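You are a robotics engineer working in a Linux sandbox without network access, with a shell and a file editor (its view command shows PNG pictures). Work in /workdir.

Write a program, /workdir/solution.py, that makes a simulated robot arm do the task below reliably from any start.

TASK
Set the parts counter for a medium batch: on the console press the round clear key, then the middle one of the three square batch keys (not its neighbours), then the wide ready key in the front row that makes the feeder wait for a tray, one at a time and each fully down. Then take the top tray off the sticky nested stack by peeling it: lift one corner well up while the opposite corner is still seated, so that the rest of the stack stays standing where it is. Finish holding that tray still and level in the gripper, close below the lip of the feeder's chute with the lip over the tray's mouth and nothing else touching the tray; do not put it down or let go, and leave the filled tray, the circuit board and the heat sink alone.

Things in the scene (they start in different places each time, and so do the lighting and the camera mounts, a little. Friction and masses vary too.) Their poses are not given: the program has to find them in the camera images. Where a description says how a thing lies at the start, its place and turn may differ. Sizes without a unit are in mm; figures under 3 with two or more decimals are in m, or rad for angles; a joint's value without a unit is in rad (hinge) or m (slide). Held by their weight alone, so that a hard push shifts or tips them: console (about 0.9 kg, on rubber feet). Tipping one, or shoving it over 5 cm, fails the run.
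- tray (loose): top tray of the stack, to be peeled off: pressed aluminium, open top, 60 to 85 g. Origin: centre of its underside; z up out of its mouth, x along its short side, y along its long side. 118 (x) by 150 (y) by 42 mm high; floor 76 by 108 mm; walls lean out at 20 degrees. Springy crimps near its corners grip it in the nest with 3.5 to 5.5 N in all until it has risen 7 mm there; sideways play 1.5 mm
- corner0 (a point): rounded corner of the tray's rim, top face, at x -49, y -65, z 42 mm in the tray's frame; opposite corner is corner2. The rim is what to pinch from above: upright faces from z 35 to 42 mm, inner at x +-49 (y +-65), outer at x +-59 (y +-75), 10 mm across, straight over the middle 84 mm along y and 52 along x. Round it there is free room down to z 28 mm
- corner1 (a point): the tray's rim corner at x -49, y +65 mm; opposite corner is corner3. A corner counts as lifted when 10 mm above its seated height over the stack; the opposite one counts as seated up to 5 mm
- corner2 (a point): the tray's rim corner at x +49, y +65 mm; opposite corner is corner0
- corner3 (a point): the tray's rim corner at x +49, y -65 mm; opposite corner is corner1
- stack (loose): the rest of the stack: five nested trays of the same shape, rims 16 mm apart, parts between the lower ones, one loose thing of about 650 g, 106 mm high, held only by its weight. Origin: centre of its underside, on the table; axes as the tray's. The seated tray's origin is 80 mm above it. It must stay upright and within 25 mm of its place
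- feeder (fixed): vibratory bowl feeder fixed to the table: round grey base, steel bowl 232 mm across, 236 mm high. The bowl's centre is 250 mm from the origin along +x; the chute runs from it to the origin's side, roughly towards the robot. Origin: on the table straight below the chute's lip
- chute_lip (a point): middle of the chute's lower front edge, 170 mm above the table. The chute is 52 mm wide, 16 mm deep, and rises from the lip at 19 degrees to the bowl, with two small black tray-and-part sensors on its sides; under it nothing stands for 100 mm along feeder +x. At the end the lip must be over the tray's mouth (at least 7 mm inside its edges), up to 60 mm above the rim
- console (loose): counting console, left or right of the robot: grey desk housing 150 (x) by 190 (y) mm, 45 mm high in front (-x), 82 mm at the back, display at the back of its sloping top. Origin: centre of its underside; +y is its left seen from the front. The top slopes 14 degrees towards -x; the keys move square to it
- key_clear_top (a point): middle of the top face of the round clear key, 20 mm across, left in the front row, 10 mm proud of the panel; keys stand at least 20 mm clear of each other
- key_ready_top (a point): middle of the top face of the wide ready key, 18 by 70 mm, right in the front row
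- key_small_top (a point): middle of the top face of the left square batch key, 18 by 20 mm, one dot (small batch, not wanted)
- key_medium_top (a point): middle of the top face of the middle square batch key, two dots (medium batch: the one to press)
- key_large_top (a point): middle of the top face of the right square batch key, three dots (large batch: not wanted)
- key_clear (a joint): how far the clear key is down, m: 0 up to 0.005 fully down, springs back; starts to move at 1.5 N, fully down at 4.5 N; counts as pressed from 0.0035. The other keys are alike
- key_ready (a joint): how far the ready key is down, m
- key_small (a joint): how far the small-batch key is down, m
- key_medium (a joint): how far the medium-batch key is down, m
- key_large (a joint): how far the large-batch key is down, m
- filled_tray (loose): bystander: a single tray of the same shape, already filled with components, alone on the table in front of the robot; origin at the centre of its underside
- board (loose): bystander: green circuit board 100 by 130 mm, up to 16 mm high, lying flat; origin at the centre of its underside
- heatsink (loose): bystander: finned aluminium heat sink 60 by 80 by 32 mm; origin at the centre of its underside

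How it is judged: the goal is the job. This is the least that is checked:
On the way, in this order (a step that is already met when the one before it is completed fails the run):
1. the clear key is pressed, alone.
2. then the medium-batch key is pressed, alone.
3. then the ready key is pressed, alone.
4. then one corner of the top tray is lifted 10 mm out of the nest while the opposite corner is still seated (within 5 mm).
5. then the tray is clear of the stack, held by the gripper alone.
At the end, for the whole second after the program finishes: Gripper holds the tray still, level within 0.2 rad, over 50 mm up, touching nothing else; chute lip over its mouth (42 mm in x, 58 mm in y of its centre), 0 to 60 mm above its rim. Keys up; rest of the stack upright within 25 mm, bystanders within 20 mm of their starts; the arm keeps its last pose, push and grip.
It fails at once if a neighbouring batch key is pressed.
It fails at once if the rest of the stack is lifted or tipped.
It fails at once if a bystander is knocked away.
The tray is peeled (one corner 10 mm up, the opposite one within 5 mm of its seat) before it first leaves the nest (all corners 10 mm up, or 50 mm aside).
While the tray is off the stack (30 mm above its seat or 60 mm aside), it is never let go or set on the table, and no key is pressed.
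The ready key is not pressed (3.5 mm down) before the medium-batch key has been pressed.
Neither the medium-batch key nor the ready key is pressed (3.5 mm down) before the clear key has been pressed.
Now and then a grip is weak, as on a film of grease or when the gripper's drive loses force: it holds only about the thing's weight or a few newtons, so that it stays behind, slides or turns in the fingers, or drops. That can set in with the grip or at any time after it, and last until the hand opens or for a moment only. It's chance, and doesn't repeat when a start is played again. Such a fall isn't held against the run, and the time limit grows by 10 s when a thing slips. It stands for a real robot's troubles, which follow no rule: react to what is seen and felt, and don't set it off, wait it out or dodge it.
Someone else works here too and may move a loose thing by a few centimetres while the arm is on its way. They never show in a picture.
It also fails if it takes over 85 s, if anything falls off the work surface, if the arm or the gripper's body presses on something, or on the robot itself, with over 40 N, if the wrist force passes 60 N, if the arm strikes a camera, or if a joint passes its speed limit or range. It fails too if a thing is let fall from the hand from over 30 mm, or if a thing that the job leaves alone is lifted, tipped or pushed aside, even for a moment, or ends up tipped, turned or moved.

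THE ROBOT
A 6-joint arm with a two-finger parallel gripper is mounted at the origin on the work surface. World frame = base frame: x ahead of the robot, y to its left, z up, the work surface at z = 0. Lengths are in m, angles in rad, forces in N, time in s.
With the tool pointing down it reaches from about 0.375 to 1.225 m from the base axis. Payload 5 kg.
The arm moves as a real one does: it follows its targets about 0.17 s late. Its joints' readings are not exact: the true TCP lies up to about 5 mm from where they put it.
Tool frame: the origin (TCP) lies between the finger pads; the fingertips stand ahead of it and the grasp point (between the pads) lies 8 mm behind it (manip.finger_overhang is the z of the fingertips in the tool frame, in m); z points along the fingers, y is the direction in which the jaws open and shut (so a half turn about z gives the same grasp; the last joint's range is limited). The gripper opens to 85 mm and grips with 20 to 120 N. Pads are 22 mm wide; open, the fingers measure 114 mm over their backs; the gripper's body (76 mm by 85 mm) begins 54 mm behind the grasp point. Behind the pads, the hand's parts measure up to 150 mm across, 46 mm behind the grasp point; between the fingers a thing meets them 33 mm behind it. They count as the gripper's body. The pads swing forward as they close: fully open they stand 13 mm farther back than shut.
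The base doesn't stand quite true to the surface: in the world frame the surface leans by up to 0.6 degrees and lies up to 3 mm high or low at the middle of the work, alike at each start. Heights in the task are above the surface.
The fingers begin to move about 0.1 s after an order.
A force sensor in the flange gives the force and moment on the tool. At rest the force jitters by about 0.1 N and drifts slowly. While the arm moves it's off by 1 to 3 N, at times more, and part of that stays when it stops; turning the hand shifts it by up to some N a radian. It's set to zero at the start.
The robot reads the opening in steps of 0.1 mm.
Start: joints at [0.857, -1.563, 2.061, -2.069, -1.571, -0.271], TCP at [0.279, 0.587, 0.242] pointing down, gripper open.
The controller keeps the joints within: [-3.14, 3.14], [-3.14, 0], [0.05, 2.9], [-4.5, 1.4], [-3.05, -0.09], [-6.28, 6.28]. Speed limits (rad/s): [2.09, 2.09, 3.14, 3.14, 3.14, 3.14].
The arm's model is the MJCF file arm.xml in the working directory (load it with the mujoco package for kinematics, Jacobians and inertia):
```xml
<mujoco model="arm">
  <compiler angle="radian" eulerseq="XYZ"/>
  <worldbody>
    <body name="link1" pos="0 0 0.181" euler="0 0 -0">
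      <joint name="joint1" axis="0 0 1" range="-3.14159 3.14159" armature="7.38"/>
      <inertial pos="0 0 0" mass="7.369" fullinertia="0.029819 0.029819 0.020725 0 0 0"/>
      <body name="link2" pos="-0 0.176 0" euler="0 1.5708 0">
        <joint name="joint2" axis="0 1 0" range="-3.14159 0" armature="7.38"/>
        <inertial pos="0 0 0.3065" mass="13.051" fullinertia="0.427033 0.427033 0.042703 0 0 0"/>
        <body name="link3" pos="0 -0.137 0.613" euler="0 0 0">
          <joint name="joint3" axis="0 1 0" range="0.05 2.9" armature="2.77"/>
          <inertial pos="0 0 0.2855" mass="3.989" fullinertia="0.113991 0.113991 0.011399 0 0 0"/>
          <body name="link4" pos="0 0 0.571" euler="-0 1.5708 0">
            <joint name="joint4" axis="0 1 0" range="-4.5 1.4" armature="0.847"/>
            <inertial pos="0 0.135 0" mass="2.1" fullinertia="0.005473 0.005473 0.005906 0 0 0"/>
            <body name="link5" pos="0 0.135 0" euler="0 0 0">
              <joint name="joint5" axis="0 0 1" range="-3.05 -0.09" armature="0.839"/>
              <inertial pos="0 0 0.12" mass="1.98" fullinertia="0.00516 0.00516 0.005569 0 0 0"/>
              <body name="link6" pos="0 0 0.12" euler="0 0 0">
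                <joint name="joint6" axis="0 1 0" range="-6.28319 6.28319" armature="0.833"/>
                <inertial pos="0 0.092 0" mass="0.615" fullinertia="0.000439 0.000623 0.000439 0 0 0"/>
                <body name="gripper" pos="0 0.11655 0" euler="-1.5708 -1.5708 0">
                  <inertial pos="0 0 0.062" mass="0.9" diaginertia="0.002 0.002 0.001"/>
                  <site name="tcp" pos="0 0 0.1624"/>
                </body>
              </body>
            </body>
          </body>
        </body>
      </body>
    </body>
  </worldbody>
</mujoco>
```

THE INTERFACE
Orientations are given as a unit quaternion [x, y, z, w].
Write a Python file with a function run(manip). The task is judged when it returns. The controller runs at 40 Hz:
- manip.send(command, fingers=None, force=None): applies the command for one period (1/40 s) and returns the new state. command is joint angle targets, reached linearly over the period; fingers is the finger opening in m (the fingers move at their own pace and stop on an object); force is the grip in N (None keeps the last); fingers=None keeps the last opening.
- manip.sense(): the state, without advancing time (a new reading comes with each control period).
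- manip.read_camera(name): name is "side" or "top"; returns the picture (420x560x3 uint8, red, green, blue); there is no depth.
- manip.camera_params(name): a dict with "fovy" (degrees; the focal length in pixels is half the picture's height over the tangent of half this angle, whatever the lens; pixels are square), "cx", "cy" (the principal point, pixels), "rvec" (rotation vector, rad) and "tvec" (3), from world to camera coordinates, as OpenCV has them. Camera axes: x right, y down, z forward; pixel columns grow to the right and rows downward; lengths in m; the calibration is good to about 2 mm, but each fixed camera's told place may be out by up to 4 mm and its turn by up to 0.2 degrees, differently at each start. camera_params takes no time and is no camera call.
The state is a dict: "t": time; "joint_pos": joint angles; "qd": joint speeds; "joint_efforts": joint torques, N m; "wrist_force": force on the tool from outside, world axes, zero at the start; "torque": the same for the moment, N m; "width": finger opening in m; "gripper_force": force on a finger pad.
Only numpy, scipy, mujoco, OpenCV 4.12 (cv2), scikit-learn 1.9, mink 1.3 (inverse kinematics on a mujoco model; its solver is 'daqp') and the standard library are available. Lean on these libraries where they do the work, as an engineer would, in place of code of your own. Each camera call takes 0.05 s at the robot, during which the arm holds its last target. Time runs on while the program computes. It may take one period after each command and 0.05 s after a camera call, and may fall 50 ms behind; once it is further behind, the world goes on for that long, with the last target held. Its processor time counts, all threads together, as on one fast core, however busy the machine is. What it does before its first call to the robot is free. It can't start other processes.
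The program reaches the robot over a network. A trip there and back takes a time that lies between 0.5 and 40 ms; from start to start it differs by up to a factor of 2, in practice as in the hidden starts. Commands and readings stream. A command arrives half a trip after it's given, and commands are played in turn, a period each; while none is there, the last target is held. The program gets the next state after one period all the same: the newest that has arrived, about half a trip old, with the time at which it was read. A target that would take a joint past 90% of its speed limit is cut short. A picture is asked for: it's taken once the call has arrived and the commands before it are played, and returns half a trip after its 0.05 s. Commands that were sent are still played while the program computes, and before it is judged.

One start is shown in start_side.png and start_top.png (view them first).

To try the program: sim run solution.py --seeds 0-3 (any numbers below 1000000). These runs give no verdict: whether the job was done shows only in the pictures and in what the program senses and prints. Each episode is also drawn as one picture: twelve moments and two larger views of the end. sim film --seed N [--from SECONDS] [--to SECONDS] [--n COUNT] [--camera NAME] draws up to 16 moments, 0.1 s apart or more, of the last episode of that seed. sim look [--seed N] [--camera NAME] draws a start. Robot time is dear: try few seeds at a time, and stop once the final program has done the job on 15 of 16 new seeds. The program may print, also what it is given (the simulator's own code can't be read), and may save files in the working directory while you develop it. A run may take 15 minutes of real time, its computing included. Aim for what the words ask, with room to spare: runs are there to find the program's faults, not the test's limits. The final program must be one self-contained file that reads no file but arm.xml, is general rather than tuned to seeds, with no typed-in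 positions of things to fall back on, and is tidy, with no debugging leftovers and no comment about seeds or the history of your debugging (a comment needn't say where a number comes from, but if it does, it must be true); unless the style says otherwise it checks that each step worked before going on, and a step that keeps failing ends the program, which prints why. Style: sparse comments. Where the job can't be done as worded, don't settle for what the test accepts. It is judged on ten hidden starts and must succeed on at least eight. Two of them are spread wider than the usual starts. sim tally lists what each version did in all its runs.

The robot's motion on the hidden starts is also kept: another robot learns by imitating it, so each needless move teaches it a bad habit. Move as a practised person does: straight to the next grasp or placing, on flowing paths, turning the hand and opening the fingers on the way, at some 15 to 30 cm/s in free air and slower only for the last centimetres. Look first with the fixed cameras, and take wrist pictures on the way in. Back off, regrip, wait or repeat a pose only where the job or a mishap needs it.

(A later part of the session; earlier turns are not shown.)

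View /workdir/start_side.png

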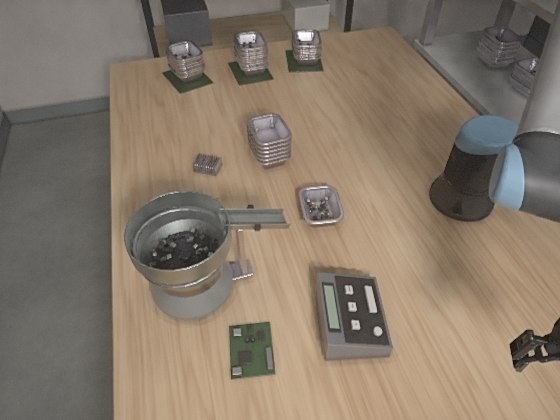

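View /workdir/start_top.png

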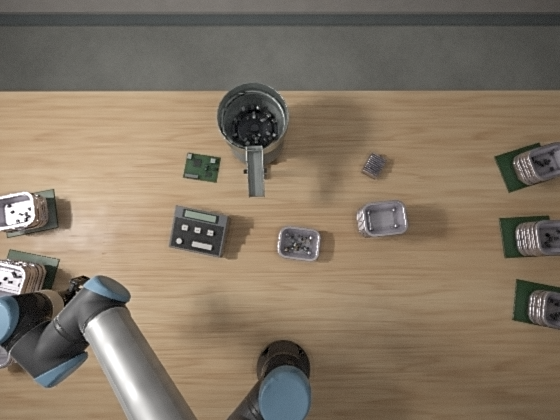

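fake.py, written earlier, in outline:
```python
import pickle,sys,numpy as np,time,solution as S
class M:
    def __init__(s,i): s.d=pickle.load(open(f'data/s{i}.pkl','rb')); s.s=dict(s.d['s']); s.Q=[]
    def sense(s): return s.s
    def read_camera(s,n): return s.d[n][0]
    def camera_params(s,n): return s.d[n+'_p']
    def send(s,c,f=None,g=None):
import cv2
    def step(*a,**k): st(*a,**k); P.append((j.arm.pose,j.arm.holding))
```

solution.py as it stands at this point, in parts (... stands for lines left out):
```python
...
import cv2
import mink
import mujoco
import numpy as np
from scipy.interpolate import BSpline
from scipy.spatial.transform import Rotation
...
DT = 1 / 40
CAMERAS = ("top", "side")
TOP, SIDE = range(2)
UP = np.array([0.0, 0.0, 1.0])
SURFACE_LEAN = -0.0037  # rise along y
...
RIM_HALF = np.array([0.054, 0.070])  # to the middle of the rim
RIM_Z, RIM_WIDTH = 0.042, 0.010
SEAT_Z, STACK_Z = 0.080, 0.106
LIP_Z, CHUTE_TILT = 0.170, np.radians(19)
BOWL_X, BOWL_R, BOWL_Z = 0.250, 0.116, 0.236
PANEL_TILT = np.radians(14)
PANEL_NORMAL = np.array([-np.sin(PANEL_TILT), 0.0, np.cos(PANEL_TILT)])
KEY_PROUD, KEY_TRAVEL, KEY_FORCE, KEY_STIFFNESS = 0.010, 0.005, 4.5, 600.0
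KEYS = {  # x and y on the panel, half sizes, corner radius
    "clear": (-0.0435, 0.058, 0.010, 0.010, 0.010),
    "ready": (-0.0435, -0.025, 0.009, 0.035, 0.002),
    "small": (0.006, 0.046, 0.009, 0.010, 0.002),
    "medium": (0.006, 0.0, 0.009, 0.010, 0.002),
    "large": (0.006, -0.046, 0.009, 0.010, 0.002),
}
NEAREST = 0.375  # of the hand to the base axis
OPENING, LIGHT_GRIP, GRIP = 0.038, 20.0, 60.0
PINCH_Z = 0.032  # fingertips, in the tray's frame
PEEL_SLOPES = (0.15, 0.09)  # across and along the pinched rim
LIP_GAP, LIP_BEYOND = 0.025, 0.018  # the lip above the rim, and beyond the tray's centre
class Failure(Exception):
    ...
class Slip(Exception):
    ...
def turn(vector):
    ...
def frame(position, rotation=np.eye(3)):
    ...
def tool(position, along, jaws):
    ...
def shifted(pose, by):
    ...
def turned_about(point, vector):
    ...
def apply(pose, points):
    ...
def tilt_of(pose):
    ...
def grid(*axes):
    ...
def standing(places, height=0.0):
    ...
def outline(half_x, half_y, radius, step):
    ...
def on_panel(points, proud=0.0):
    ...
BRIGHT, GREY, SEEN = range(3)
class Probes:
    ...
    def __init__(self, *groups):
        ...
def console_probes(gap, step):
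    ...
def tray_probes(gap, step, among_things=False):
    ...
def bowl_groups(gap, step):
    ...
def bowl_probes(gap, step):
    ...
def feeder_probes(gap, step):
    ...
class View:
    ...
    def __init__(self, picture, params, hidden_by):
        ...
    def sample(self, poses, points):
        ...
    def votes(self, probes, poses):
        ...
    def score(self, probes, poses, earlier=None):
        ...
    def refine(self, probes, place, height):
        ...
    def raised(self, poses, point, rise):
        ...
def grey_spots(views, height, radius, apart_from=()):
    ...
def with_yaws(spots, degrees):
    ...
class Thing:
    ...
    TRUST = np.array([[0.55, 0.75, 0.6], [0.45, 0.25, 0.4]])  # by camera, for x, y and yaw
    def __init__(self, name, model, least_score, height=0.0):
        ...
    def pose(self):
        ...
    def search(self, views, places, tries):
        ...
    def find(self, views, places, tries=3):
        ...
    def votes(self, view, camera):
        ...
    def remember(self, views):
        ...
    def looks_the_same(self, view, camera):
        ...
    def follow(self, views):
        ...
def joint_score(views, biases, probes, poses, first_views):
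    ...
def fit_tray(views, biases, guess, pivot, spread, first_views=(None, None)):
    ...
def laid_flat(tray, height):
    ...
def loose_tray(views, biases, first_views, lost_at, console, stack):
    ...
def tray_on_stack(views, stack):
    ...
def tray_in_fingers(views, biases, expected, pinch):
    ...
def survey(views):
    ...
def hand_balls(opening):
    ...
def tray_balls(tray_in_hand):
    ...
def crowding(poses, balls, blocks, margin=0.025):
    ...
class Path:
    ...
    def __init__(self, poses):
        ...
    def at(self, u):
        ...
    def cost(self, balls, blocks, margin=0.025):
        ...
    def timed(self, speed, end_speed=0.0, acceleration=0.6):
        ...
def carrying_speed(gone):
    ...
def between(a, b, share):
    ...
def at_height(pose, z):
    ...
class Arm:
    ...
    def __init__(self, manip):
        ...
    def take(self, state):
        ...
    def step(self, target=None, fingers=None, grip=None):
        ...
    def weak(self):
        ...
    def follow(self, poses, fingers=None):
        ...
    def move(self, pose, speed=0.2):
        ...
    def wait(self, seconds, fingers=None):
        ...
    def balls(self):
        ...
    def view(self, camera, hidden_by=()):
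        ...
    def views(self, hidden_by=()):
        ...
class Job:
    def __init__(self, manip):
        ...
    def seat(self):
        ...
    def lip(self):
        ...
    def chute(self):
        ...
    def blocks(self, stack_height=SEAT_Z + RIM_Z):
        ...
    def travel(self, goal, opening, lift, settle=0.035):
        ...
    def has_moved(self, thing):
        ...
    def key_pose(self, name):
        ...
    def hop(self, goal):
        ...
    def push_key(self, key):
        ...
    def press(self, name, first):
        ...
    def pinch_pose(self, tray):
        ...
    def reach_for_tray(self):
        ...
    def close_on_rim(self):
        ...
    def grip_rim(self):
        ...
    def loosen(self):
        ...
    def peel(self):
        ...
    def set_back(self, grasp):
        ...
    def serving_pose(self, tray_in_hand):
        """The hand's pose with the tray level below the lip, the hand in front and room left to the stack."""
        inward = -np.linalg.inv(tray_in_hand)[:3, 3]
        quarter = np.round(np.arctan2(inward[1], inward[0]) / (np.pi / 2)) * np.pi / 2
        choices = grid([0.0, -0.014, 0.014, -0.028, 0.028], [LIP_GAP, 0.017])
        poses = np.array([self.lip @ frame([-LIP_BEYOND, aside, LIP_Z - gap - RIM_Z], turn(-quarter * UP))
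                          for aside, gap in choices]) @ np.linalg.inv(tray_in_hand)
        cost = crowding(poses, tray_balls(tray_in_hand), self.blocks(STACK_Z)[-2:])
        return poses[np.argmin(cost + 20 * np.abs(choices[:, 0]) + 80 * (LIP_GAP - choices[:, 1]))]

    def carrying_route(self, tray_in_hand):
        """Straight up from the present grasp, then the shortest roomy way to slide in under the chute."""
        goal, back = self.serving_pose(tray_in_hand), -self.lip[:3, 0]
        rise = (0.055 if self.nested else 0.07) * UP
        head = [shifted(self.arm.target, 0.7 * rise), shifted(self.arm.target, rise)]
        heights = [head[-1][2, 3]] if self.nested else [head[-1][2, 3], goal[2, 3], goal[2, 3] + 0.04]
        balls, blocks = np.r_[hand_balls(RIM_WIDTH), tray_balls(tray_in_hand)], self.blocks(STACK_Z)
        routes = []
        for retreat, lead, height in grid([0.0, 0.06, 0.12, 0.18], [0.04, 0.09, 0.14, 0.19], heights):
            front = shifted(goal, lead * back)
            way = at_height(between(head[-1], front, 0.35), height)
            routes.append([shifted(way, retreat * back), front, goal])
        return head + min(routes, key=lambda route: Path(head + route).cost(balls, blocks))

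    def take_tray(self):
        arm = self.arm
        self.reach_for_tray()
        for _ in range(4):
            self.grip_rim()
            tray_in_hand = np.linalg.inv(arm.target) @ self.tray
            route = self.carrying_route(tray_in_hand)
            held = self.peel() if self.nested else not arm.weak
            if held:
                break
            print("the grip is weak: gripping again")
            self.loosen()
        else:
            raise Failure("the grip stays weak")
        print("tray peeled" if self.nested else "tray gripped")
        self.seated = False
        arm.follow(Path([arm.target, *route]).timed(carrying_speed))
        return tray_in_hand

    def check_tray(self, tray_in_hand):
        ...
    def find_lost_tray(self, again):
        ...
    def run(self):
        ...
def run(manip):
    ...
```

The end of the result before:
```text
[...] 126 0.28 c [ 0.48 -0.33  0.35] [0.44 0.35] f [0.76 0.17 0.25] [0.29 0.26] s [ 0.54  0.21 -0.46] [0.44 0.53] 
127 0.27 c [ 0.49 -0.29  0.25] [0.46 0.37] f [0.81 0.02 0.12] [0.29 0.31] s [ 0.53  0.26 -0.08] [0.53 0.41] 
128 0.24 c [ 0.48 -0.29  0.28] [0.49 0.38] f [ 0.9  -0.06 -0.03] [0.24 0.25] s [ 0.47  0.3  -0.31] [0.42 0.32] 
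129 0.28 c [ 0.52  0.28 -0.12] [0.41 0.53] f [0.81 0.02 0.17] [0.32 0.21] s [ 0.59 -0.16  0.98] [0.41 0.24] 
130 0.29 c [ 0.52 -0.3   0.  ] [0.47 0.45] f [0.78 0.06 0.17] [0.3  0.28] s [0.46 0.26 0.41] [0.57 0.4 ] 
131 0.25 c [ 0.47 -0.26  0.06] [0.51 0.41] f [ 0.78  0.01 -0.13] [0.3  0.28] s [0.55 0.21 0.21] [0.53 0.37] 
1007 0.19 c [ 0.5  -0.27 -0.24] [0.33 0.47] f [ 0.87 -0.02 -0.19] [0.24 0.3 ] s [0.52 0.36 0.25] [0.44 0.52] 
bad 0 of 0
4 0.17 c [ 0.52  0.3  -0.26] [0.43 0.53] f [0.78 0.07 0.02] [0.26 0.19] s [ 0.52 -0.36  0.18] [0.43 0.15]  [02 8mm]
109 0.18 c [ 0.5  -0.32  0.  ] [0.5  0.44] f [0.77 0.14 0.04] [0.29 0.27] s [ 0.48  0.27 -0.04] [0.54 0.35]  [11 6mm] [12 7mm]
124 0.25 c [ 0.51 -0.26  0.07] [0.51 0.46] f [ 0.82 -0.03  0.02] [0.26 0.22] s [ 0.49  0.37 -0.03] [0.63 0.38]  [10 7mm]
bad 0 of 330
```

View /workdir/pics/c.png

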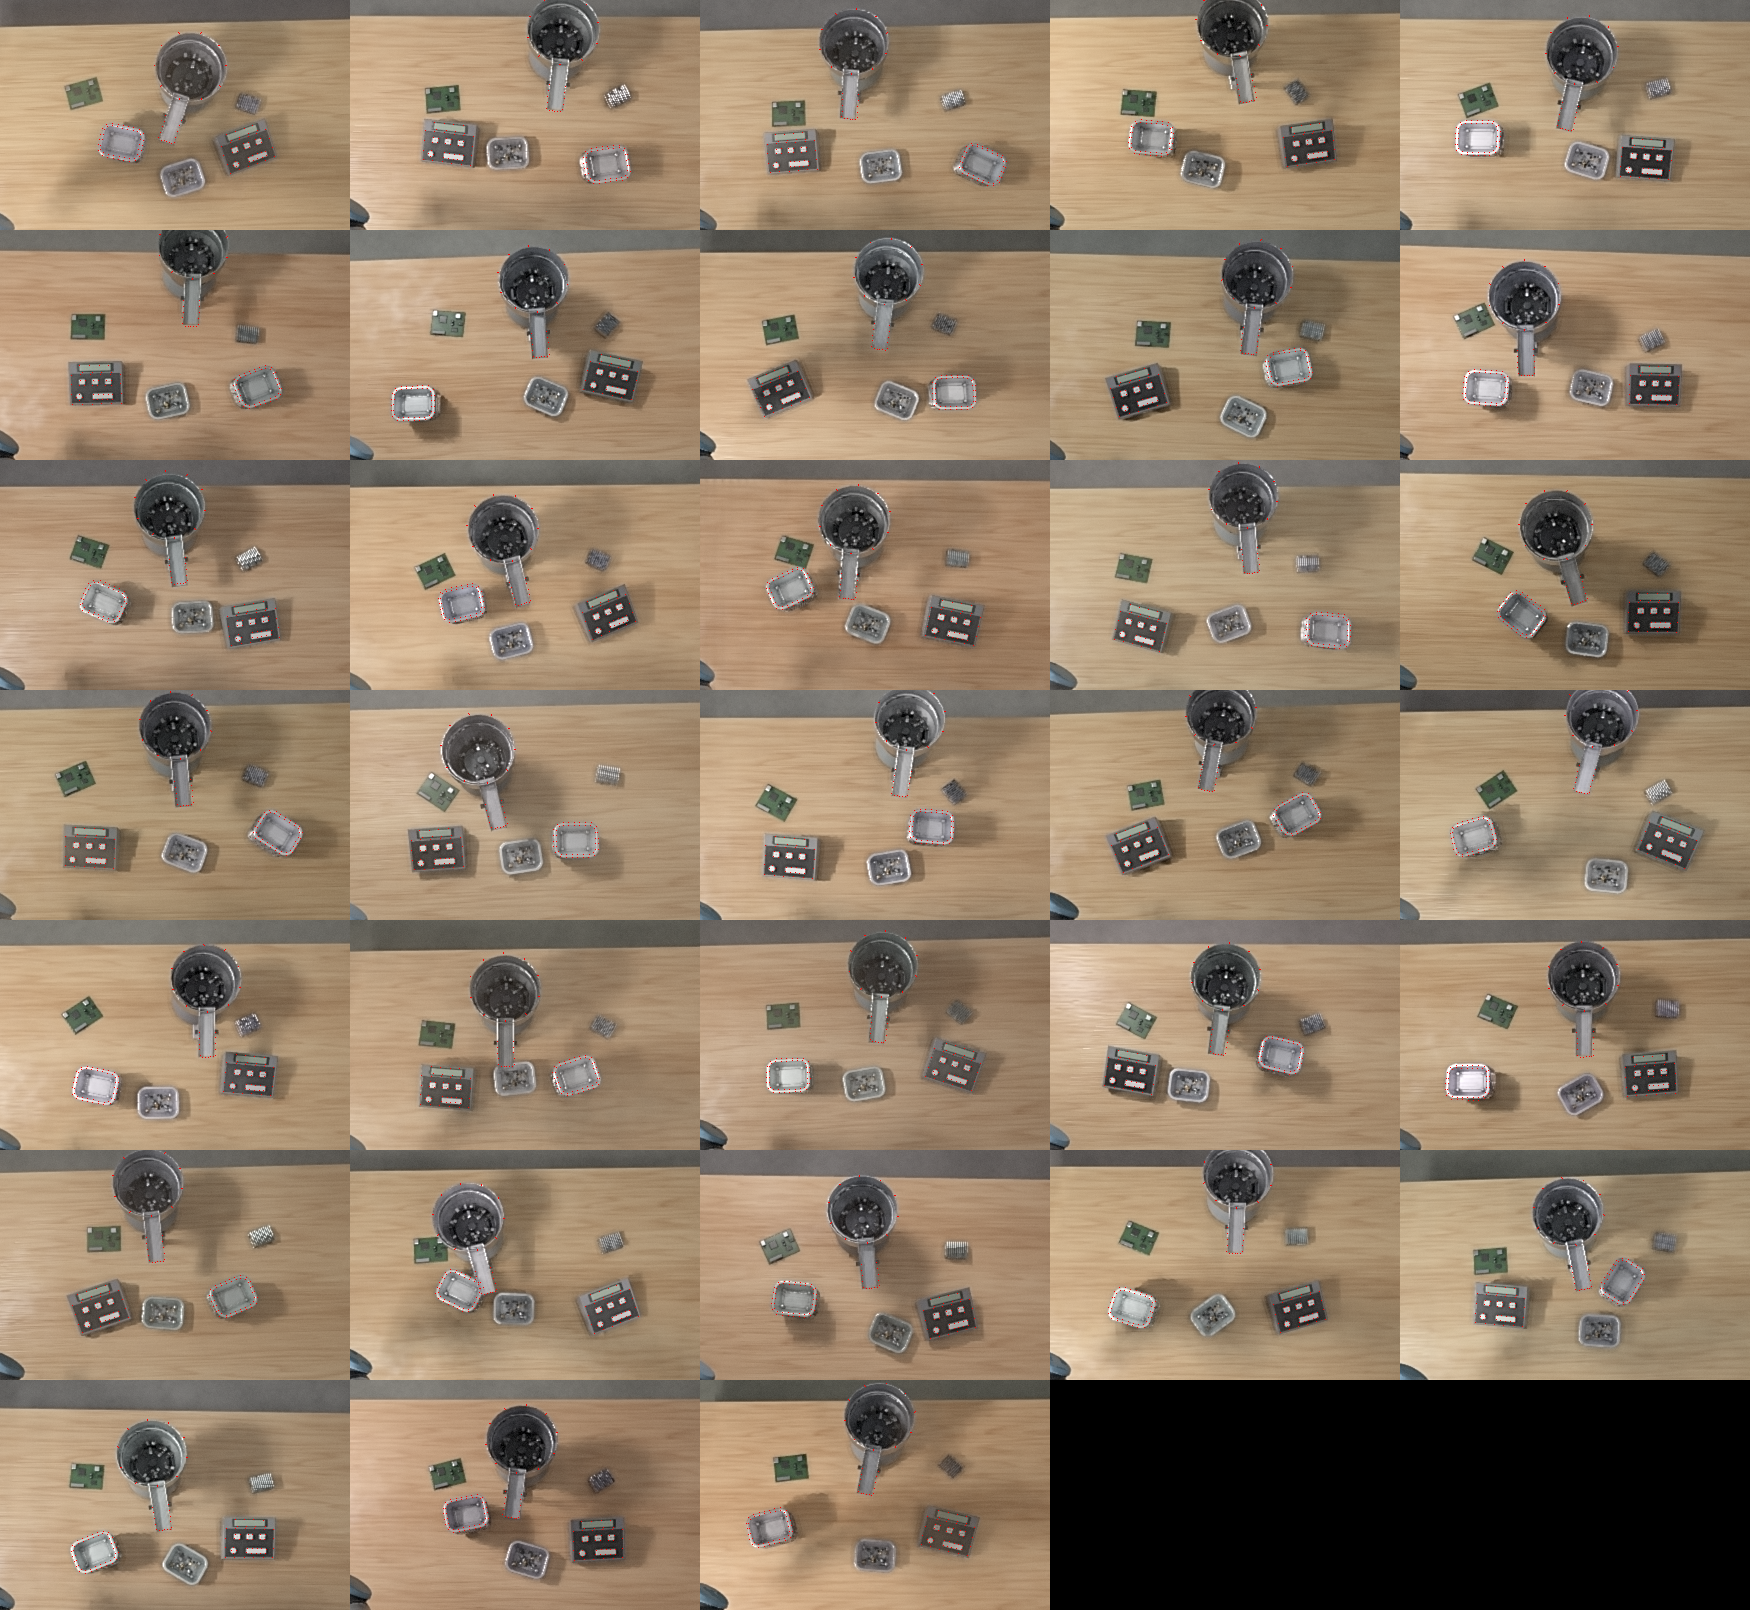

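```bash
cd /workdir; cat > fake.py <<'E'
# kinematic stand-in with a lagging arm: planned clearances in mm
import pickle,sys,glob,numpy as np,time,solution as S
S.print=lambda *a:None
class M:
    finger_overhang=.011
    def __init__(s,i): s.d=pickle.load(open(f'data/s{i}.pkl','rb')); s.s=dict(s.d['s']); s.f=s.s['joint_pos'].copy()
    def sense(s): return s.s
    def read_camera(s,n): return s.d[n][0]
    def camera_params(s,n): return s.d[n+'_p']
    def send(s,c,f=None,g=None):
        s.f+=(np.array(c)-s.f)*.2; s.s=dict(s.s,joint_pos=s.f.copy(),t=s.s['t']+.025,width=.01); return s.s
S.Job.push_key=lambda s,k:(s.arm.move(S.shifted(k,.005*k[:3,2]),speed=.02),0.)[1]
S.Job.close_on_rim=lambda s:s.arm.wait(.5)
S.Job.has_moved=lambda s,*a:False
S.Job.check_tray=lambda s,ih:(s.arm.wait(.5),setattr(s,'ih',ih))
S.Arm.weak=False
def go(i,mod=None,show=False):
    m=M(i); j=S.Job(m)
    if mod: mod(j)
    P=[];st=j.arm.step
    def step(*a,**k): st(*a,**k); P.append((j.arm.pose,j.arm.holding))
    j.arm.step=step; cr=j.carrying_route; T=[]
    def c2(ih): t=time.process_time(); r=cr(ih); T.append(time.process_time()-t); return r
    j.carrying_route=c2; j.run()
    poses=np.array([p for p,h in P]); H=np.array([h for p,h in P])
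    cl=lambda po,b,bl:[round(1e3*(.1-.01*S.crowding(po,b,[x],.1).max()**(1/3))) for x in bl]
    tr=poses@j.ih; out=H&(np.linalg.norm(tr[:,:2,3]-j.stack.place[:2],axis=1)>.009); B=j.blocks(.106); tb=S.tray_balls(j.ih)
    rel=np.linalg.inv(j.lip)@j.stack.pose; lip=S.apply(np.linalg.inv(tr[-1])@j.lip,S.LIP_Z*S.UP)-[0,0,.042]
    r=dict(free=min(cl(poses[~H],S.hand_balls(.038),B[:4])),hand=min(cl(poses[H],S.hand_balls(.01),B[:4])),tray=min(cl(poses[H],tb,B[:4])),con=cl(poses[H],tb,B[4:5])[0],stack=cl(poses[out],tb,B[5:])[0])
    if show or min(r.values())<13: print(i,'rel',(rel[:2,3]*1e3).round(),'%.2f'%np.arctan2(rel[1,0],rel[0,0]),r,'lip',(lip*1e3).round(),'len %.2f plan %.3f'%(np.linalg.norm(np.diff(poses[H,:3,3],axis=0),axis=1).sum(),T[0]))
    return min(r.values())
if __name__=='__main__':
    R=[go(int(f[6:-4]),show=f[6:-4] in('0','11')) for f in sorted(glob.glob('data/s*.pkl'))]; print(sorted(R))
E
OPENBLAS_NUM_THREADS=1 python fake.py
```

```text
0 rel [ -64. -262.] -0.37 {'free': 100, 'hand': 13, 'tray': 18, 'con': 100, 'stack': 19} lip [18.  0. 25.] len 0.34 plan 0.036
11 rel [ 57. 144.] 0.11 {'free': 31, 'hand': 13, 'tray': 12, 'con': 100, 'stack': 22} lip [18. -0. 25.] len 0.31 plan 0.042
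126 rel [ 42. 101.] -0.71 {'free': 34, 'hand': 20, 'tray': 0, 'con': 100, 'stack': 9} lip [18. 28. 17.] len 0.40 plan 0.045
[0, 12, 13, 13, 13, 13, 13, 13, 13, 13, 13, 13, 13, 13, 13, 13, 13, 13, 13, 13, 13, 13, 13, 13, 13, 13, 13, 13, 13, 13, 13, 13, 13, 13, 13, 13, 13, 13, 13, 13, 13, 13, 13, 13, 13]
```

```bash
cd /workdir; python - <<'E'
s=open('solution.py').read()
a=s.index('    def carrying_route'); b=s.index('    def take_tray')
s=s[:a]+'''    def carrying_route(self, tray_in_hand):
        """Straight up from the present grasp, then the shortest roomy way to slide in under the chute."""
        grasp, goal, back = self.arm.target, self.serving_pose(tray_in_hand), -self.lip[:3, 0]
        outward = self.lip[:3, 1] * np.sign(self.lip[:3, 1] @ (self.tray - self.lip)[:3, 3])
        balls, blocks = np.r_[hand_balls(RIM_WIDTH), tray_balls(tray_in_hand)], self.blocks(STACK_Z)
        rise = 0.055 if self.nested else 0.07
        overhung = crowding(np.array([shifted(grasp, rise * UP + d * back) for d in (0, 0.04)]), balls, blocks[:2]).any()
        if self.nested and overhung:
            rise = 0.039
        head = [shifted(grasp, (rise - 0.014) * UP), shifted(grasp, rise * UP)]
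        heights = [head[-1][2, 3]] if self.nested else [head[-1][2, 3], goal[2, 3], goal[2, 3] + 0.04]
        asides = [0.0, 0.06] if overhung else [0.0]
        routes = []
        for retreat, aside, lead, height in grid([0.0, 0.06, 0.12, 0.18], asides, [0.04, 0.09, 0.14, 0.19], heights):
            front = shifted(goal, lead * back)
            way = at_height(between(head[-1], front, 0.35), height)
            routes.append([shifted(way, retreat * back + aside * outward), front, goal])
        return head + min(routes, key=lambda route: Path(head + route).cost(balls, blocks))

'''+s[b:]
s=s.replace("grid([0.0, -0.014, 0.014, -0.028, 0.028], [LIP_GAP, 0.017])","grid(np.arange(-3, 4) * 0.0125, [LIP_GAP, 0.016])")
s=s.replace('''        overhung = crowding(np.array([shifted(grasp, rise * UP + d * back) for d in (0, 0.04)]), balls, blocks[:2]).any()
''','''        raised = np.array([shifted(grasp, rise * UP + retreat * back) for retreat in (0, 0.04)])
        overhung = crowding(raised, balls, blocks[:2]).any()
''')
open('solution.py','w').write(s)
E
cat > tight.py <<'E'
from fake import *
rng=np.random.default_rng(0); R=[]
for k in range(40):
    x,y,a=rng.uniform(-.12,.07),rng.uniform(.09,.16)*rng.choice([-1,1]),rng.uniform(-1.2,1.2)
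    def mod(j):
        p=S.apply(j.lip,np.array([x,y,0])); j.stack.place=np.array([p[0],p[1],a]); j.console.place=np.array([.5,-.36*np.sign(y),0])
    R.append(go(127,mod))
print(sorted(R))
E
export OPENBLAS_NUM_THREADS=1; python fake.py & python tight.py > t.txt; wait; cat t.txt
```

```text
0 rel [ -64. -262.] -0.37 {'free': 100, 'hand': 13, 'tray': 18, 'con': 100, 'stack': 19} lip [18.  0. 25.] len 0.34 plan 0.052
11 rel [ 57. 144.] 0.11 {'free': 31, 'hand': 13, 'tray': 12, 'con': 100, 'stack': 22} lip [18. -0. 25.] len 0.31 plan 0.041
126 rel [ 42. 101.] -0.71 {'free': 34, 'hand': 15, 'tray': 10, 'con': 100, 'stack': 9} lip [18. 37. 25.] len 0.41 plan 0.082
[9, 12, 13, 13, 13, 13, 13, 13, 13, 13, 13, 13, 13, 13, 13, 13, 13, 13, 13, 13, 13, 13, 13, 13, 13, 13, 13, 13, 13, 13, 13, 13, 13, 13, 13, 13, 13, 13, 13, 13, 13, 13, 13, 13, 13]
127 rel [   1. -109.] -1.28 {'free': 62, 'hand': 25, 'tray': 19, 'con': 100, 'stack': 9} lip [25. 18. 25.] len 0.43 plan 0.089
127 rel [ 19. 128.] 0.64 {'free': 35, 'hand': 13, 'tray': 14, 'con': 100, 'stack': 9} lip [18. 25. 25.] len 0.28 plan 0.080
127 rel [-119.  150.] -1.24 {'free': 100, 'hand': 25, 'tray': 21, 'con': 100, 'stack': 11} lip [ 0. 18. 25.] len 0.25 plan 0.042
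127 rel [  19. -102.] -0.02 {'free': 33, 'hand': 22, 'tray': 11, 'con': 100, 'stack': 9} lip [ 18. -37.  16.] len 0.37 plan 0.137
127 rel [-63. 120.] -1.25 {'free': 81, 'hand': 25, 'tray': 12, 'con': 100, 'stack': 2} lip [ 0. 18. 25.] len 0.22 plan 0.040
127 rel [-96. 137.] 0.16 {'free': 95, 'hand': 13, 'tray': 13, 'con': 100, 'stack': 4} lip [18. 12. 25.] len 0.22 plan 0.046
127 rel [ -7. 114.] 0.82 {'free': 26, 'hand': 15, 'tray': 11, 'con': 100, 'stack': 9} lip [18. 37. 25.] len 0.28 plan 0.099
127 rel [-109. -114.] -0.96 {'free': 78, 'hand': 13, 'tray': 19, 'con': 100, 'stack': 0} lip [ 18. -25.  25.] len 0.22 plan 0.044
127 rel [ -43. -104.] -1.10 {'free': 51, 'hand': 26, 'tray': 14, 'con': 100, 'stack': 9} lip [37. 18. 25.] len 0.35 plan 0.086
127 rel [-10. 111.] -0.84 {'free': 29, 'hand': 15, 'tray': 21, 'con': 100, 'stack': 9} lip [18. 37. 25.] len 0.38 plan 0.086
127 rel [ 59. 116.] -1.06 {'free': 30, 'hand': 13, 'tray': 17, 'con': 100, 'stack': 9} lip [18. 25. 25.] len 0.42 plan 0.086
127 rel [ -25. -120.] 0.17 {'free': 32, 'hand': 15, 'tray': 19, 'con': 100, 'stack': 9} lip [ 18. -37.  25.] len 0.36 plan 0.084
127 rel [ -25. -127.] 0.57 {'free': 72, 'hand': 15, 'tray': 24, 'con': 100, 'stack': 9} lip [ 18. -37.  25.] len 0.45 plan 0.082
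127 rel [-98. 141.] 0.91 {'free': 92, 'hand': 13, 'tray': 5, 'con': 100, 'stack': 0} lip [18. -0. 25.] len 0.18 plan 0.047
127 rel [ 64. -91.] 1.04 {'free': 31, 'hand': 22, 'tray': 9, 'con': 100, 'stack': 9} lip [ 18. -37.  16.] len 0.42 plan 0.083
127 rel [ 62. 100.] 1.02 {'free': 36, 'hand': 25, 'tray': 10, 'con': 100, 'stack': 9} lip [ 12. -18.  25.] len 0.39 plan 0.086
127 rel [ -18. -121.] -1.22 {'free': 37, 'hand': 25, 'tray': 22, 'con': 100, 'stack': 9} lip [12. 18. 25.] len 0.38 plan 0.084
127 rel [ 17. -91.] -0.09 {'free': 28, 'hand': 21, 'tray': 10, 'con': 100, 'stack': 6} lip [18.  0. 16.] len 0.15 plan 0.084
127 rel [57. 95.] 0.70 {'free': 36, 'hand': 26, 'tray': 8, 'con': 100, 'stack': 9} lip [ 37. -18.  25.] len 0.42 plan 0.087
127 rel [-107. -114.] 1.00 {'free': 74, 'hand': 13, 'tray': 14, 'con': 100, 'stack': 2} lip [18.  0. 25.] len 0.24 plan 0.045
127 rel [ -13. -108.] -0.74 {'free': 30, 'hand': 22, 'tray': 12, 'con': 100, 'stack': 9} lip [ 18. -37.  16.] len 0.32 plan 0.085
127 rel [  49. -106.] -0.62 {'free': 33, 'hand': 26, 'tray': 9, 'con': 100, 'stack': 9} lip [37. 18. 25.] len 0.43 plan 0.086
127 rel [  -9. -129.] 0.63 {'free': 61, 'hand': 15, 'tray': 23, 'con': 100, 'stack': 9} lip [ 18. -37.  25.] len 0.40 plan 0.085
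127 rel [ -14. -110.] 0.65 {'free': 60, 'hand': 22, 'tray': 16, 'con': 100, 'stack': 9} lip [ 18. -37.  16.] len 0.44 plan 0.087
[0, 0, 2, 2, 4, 6, 8, 9, 9, 9, 9, 9, 9, 9, 9, 9, 9, 9, 9, 9, 9, 9, 9, 11, 13, 13, 13, 13, 13, 13, 13, 13, 13, 13, 13, 13, 14, 15, 16, 21]
```

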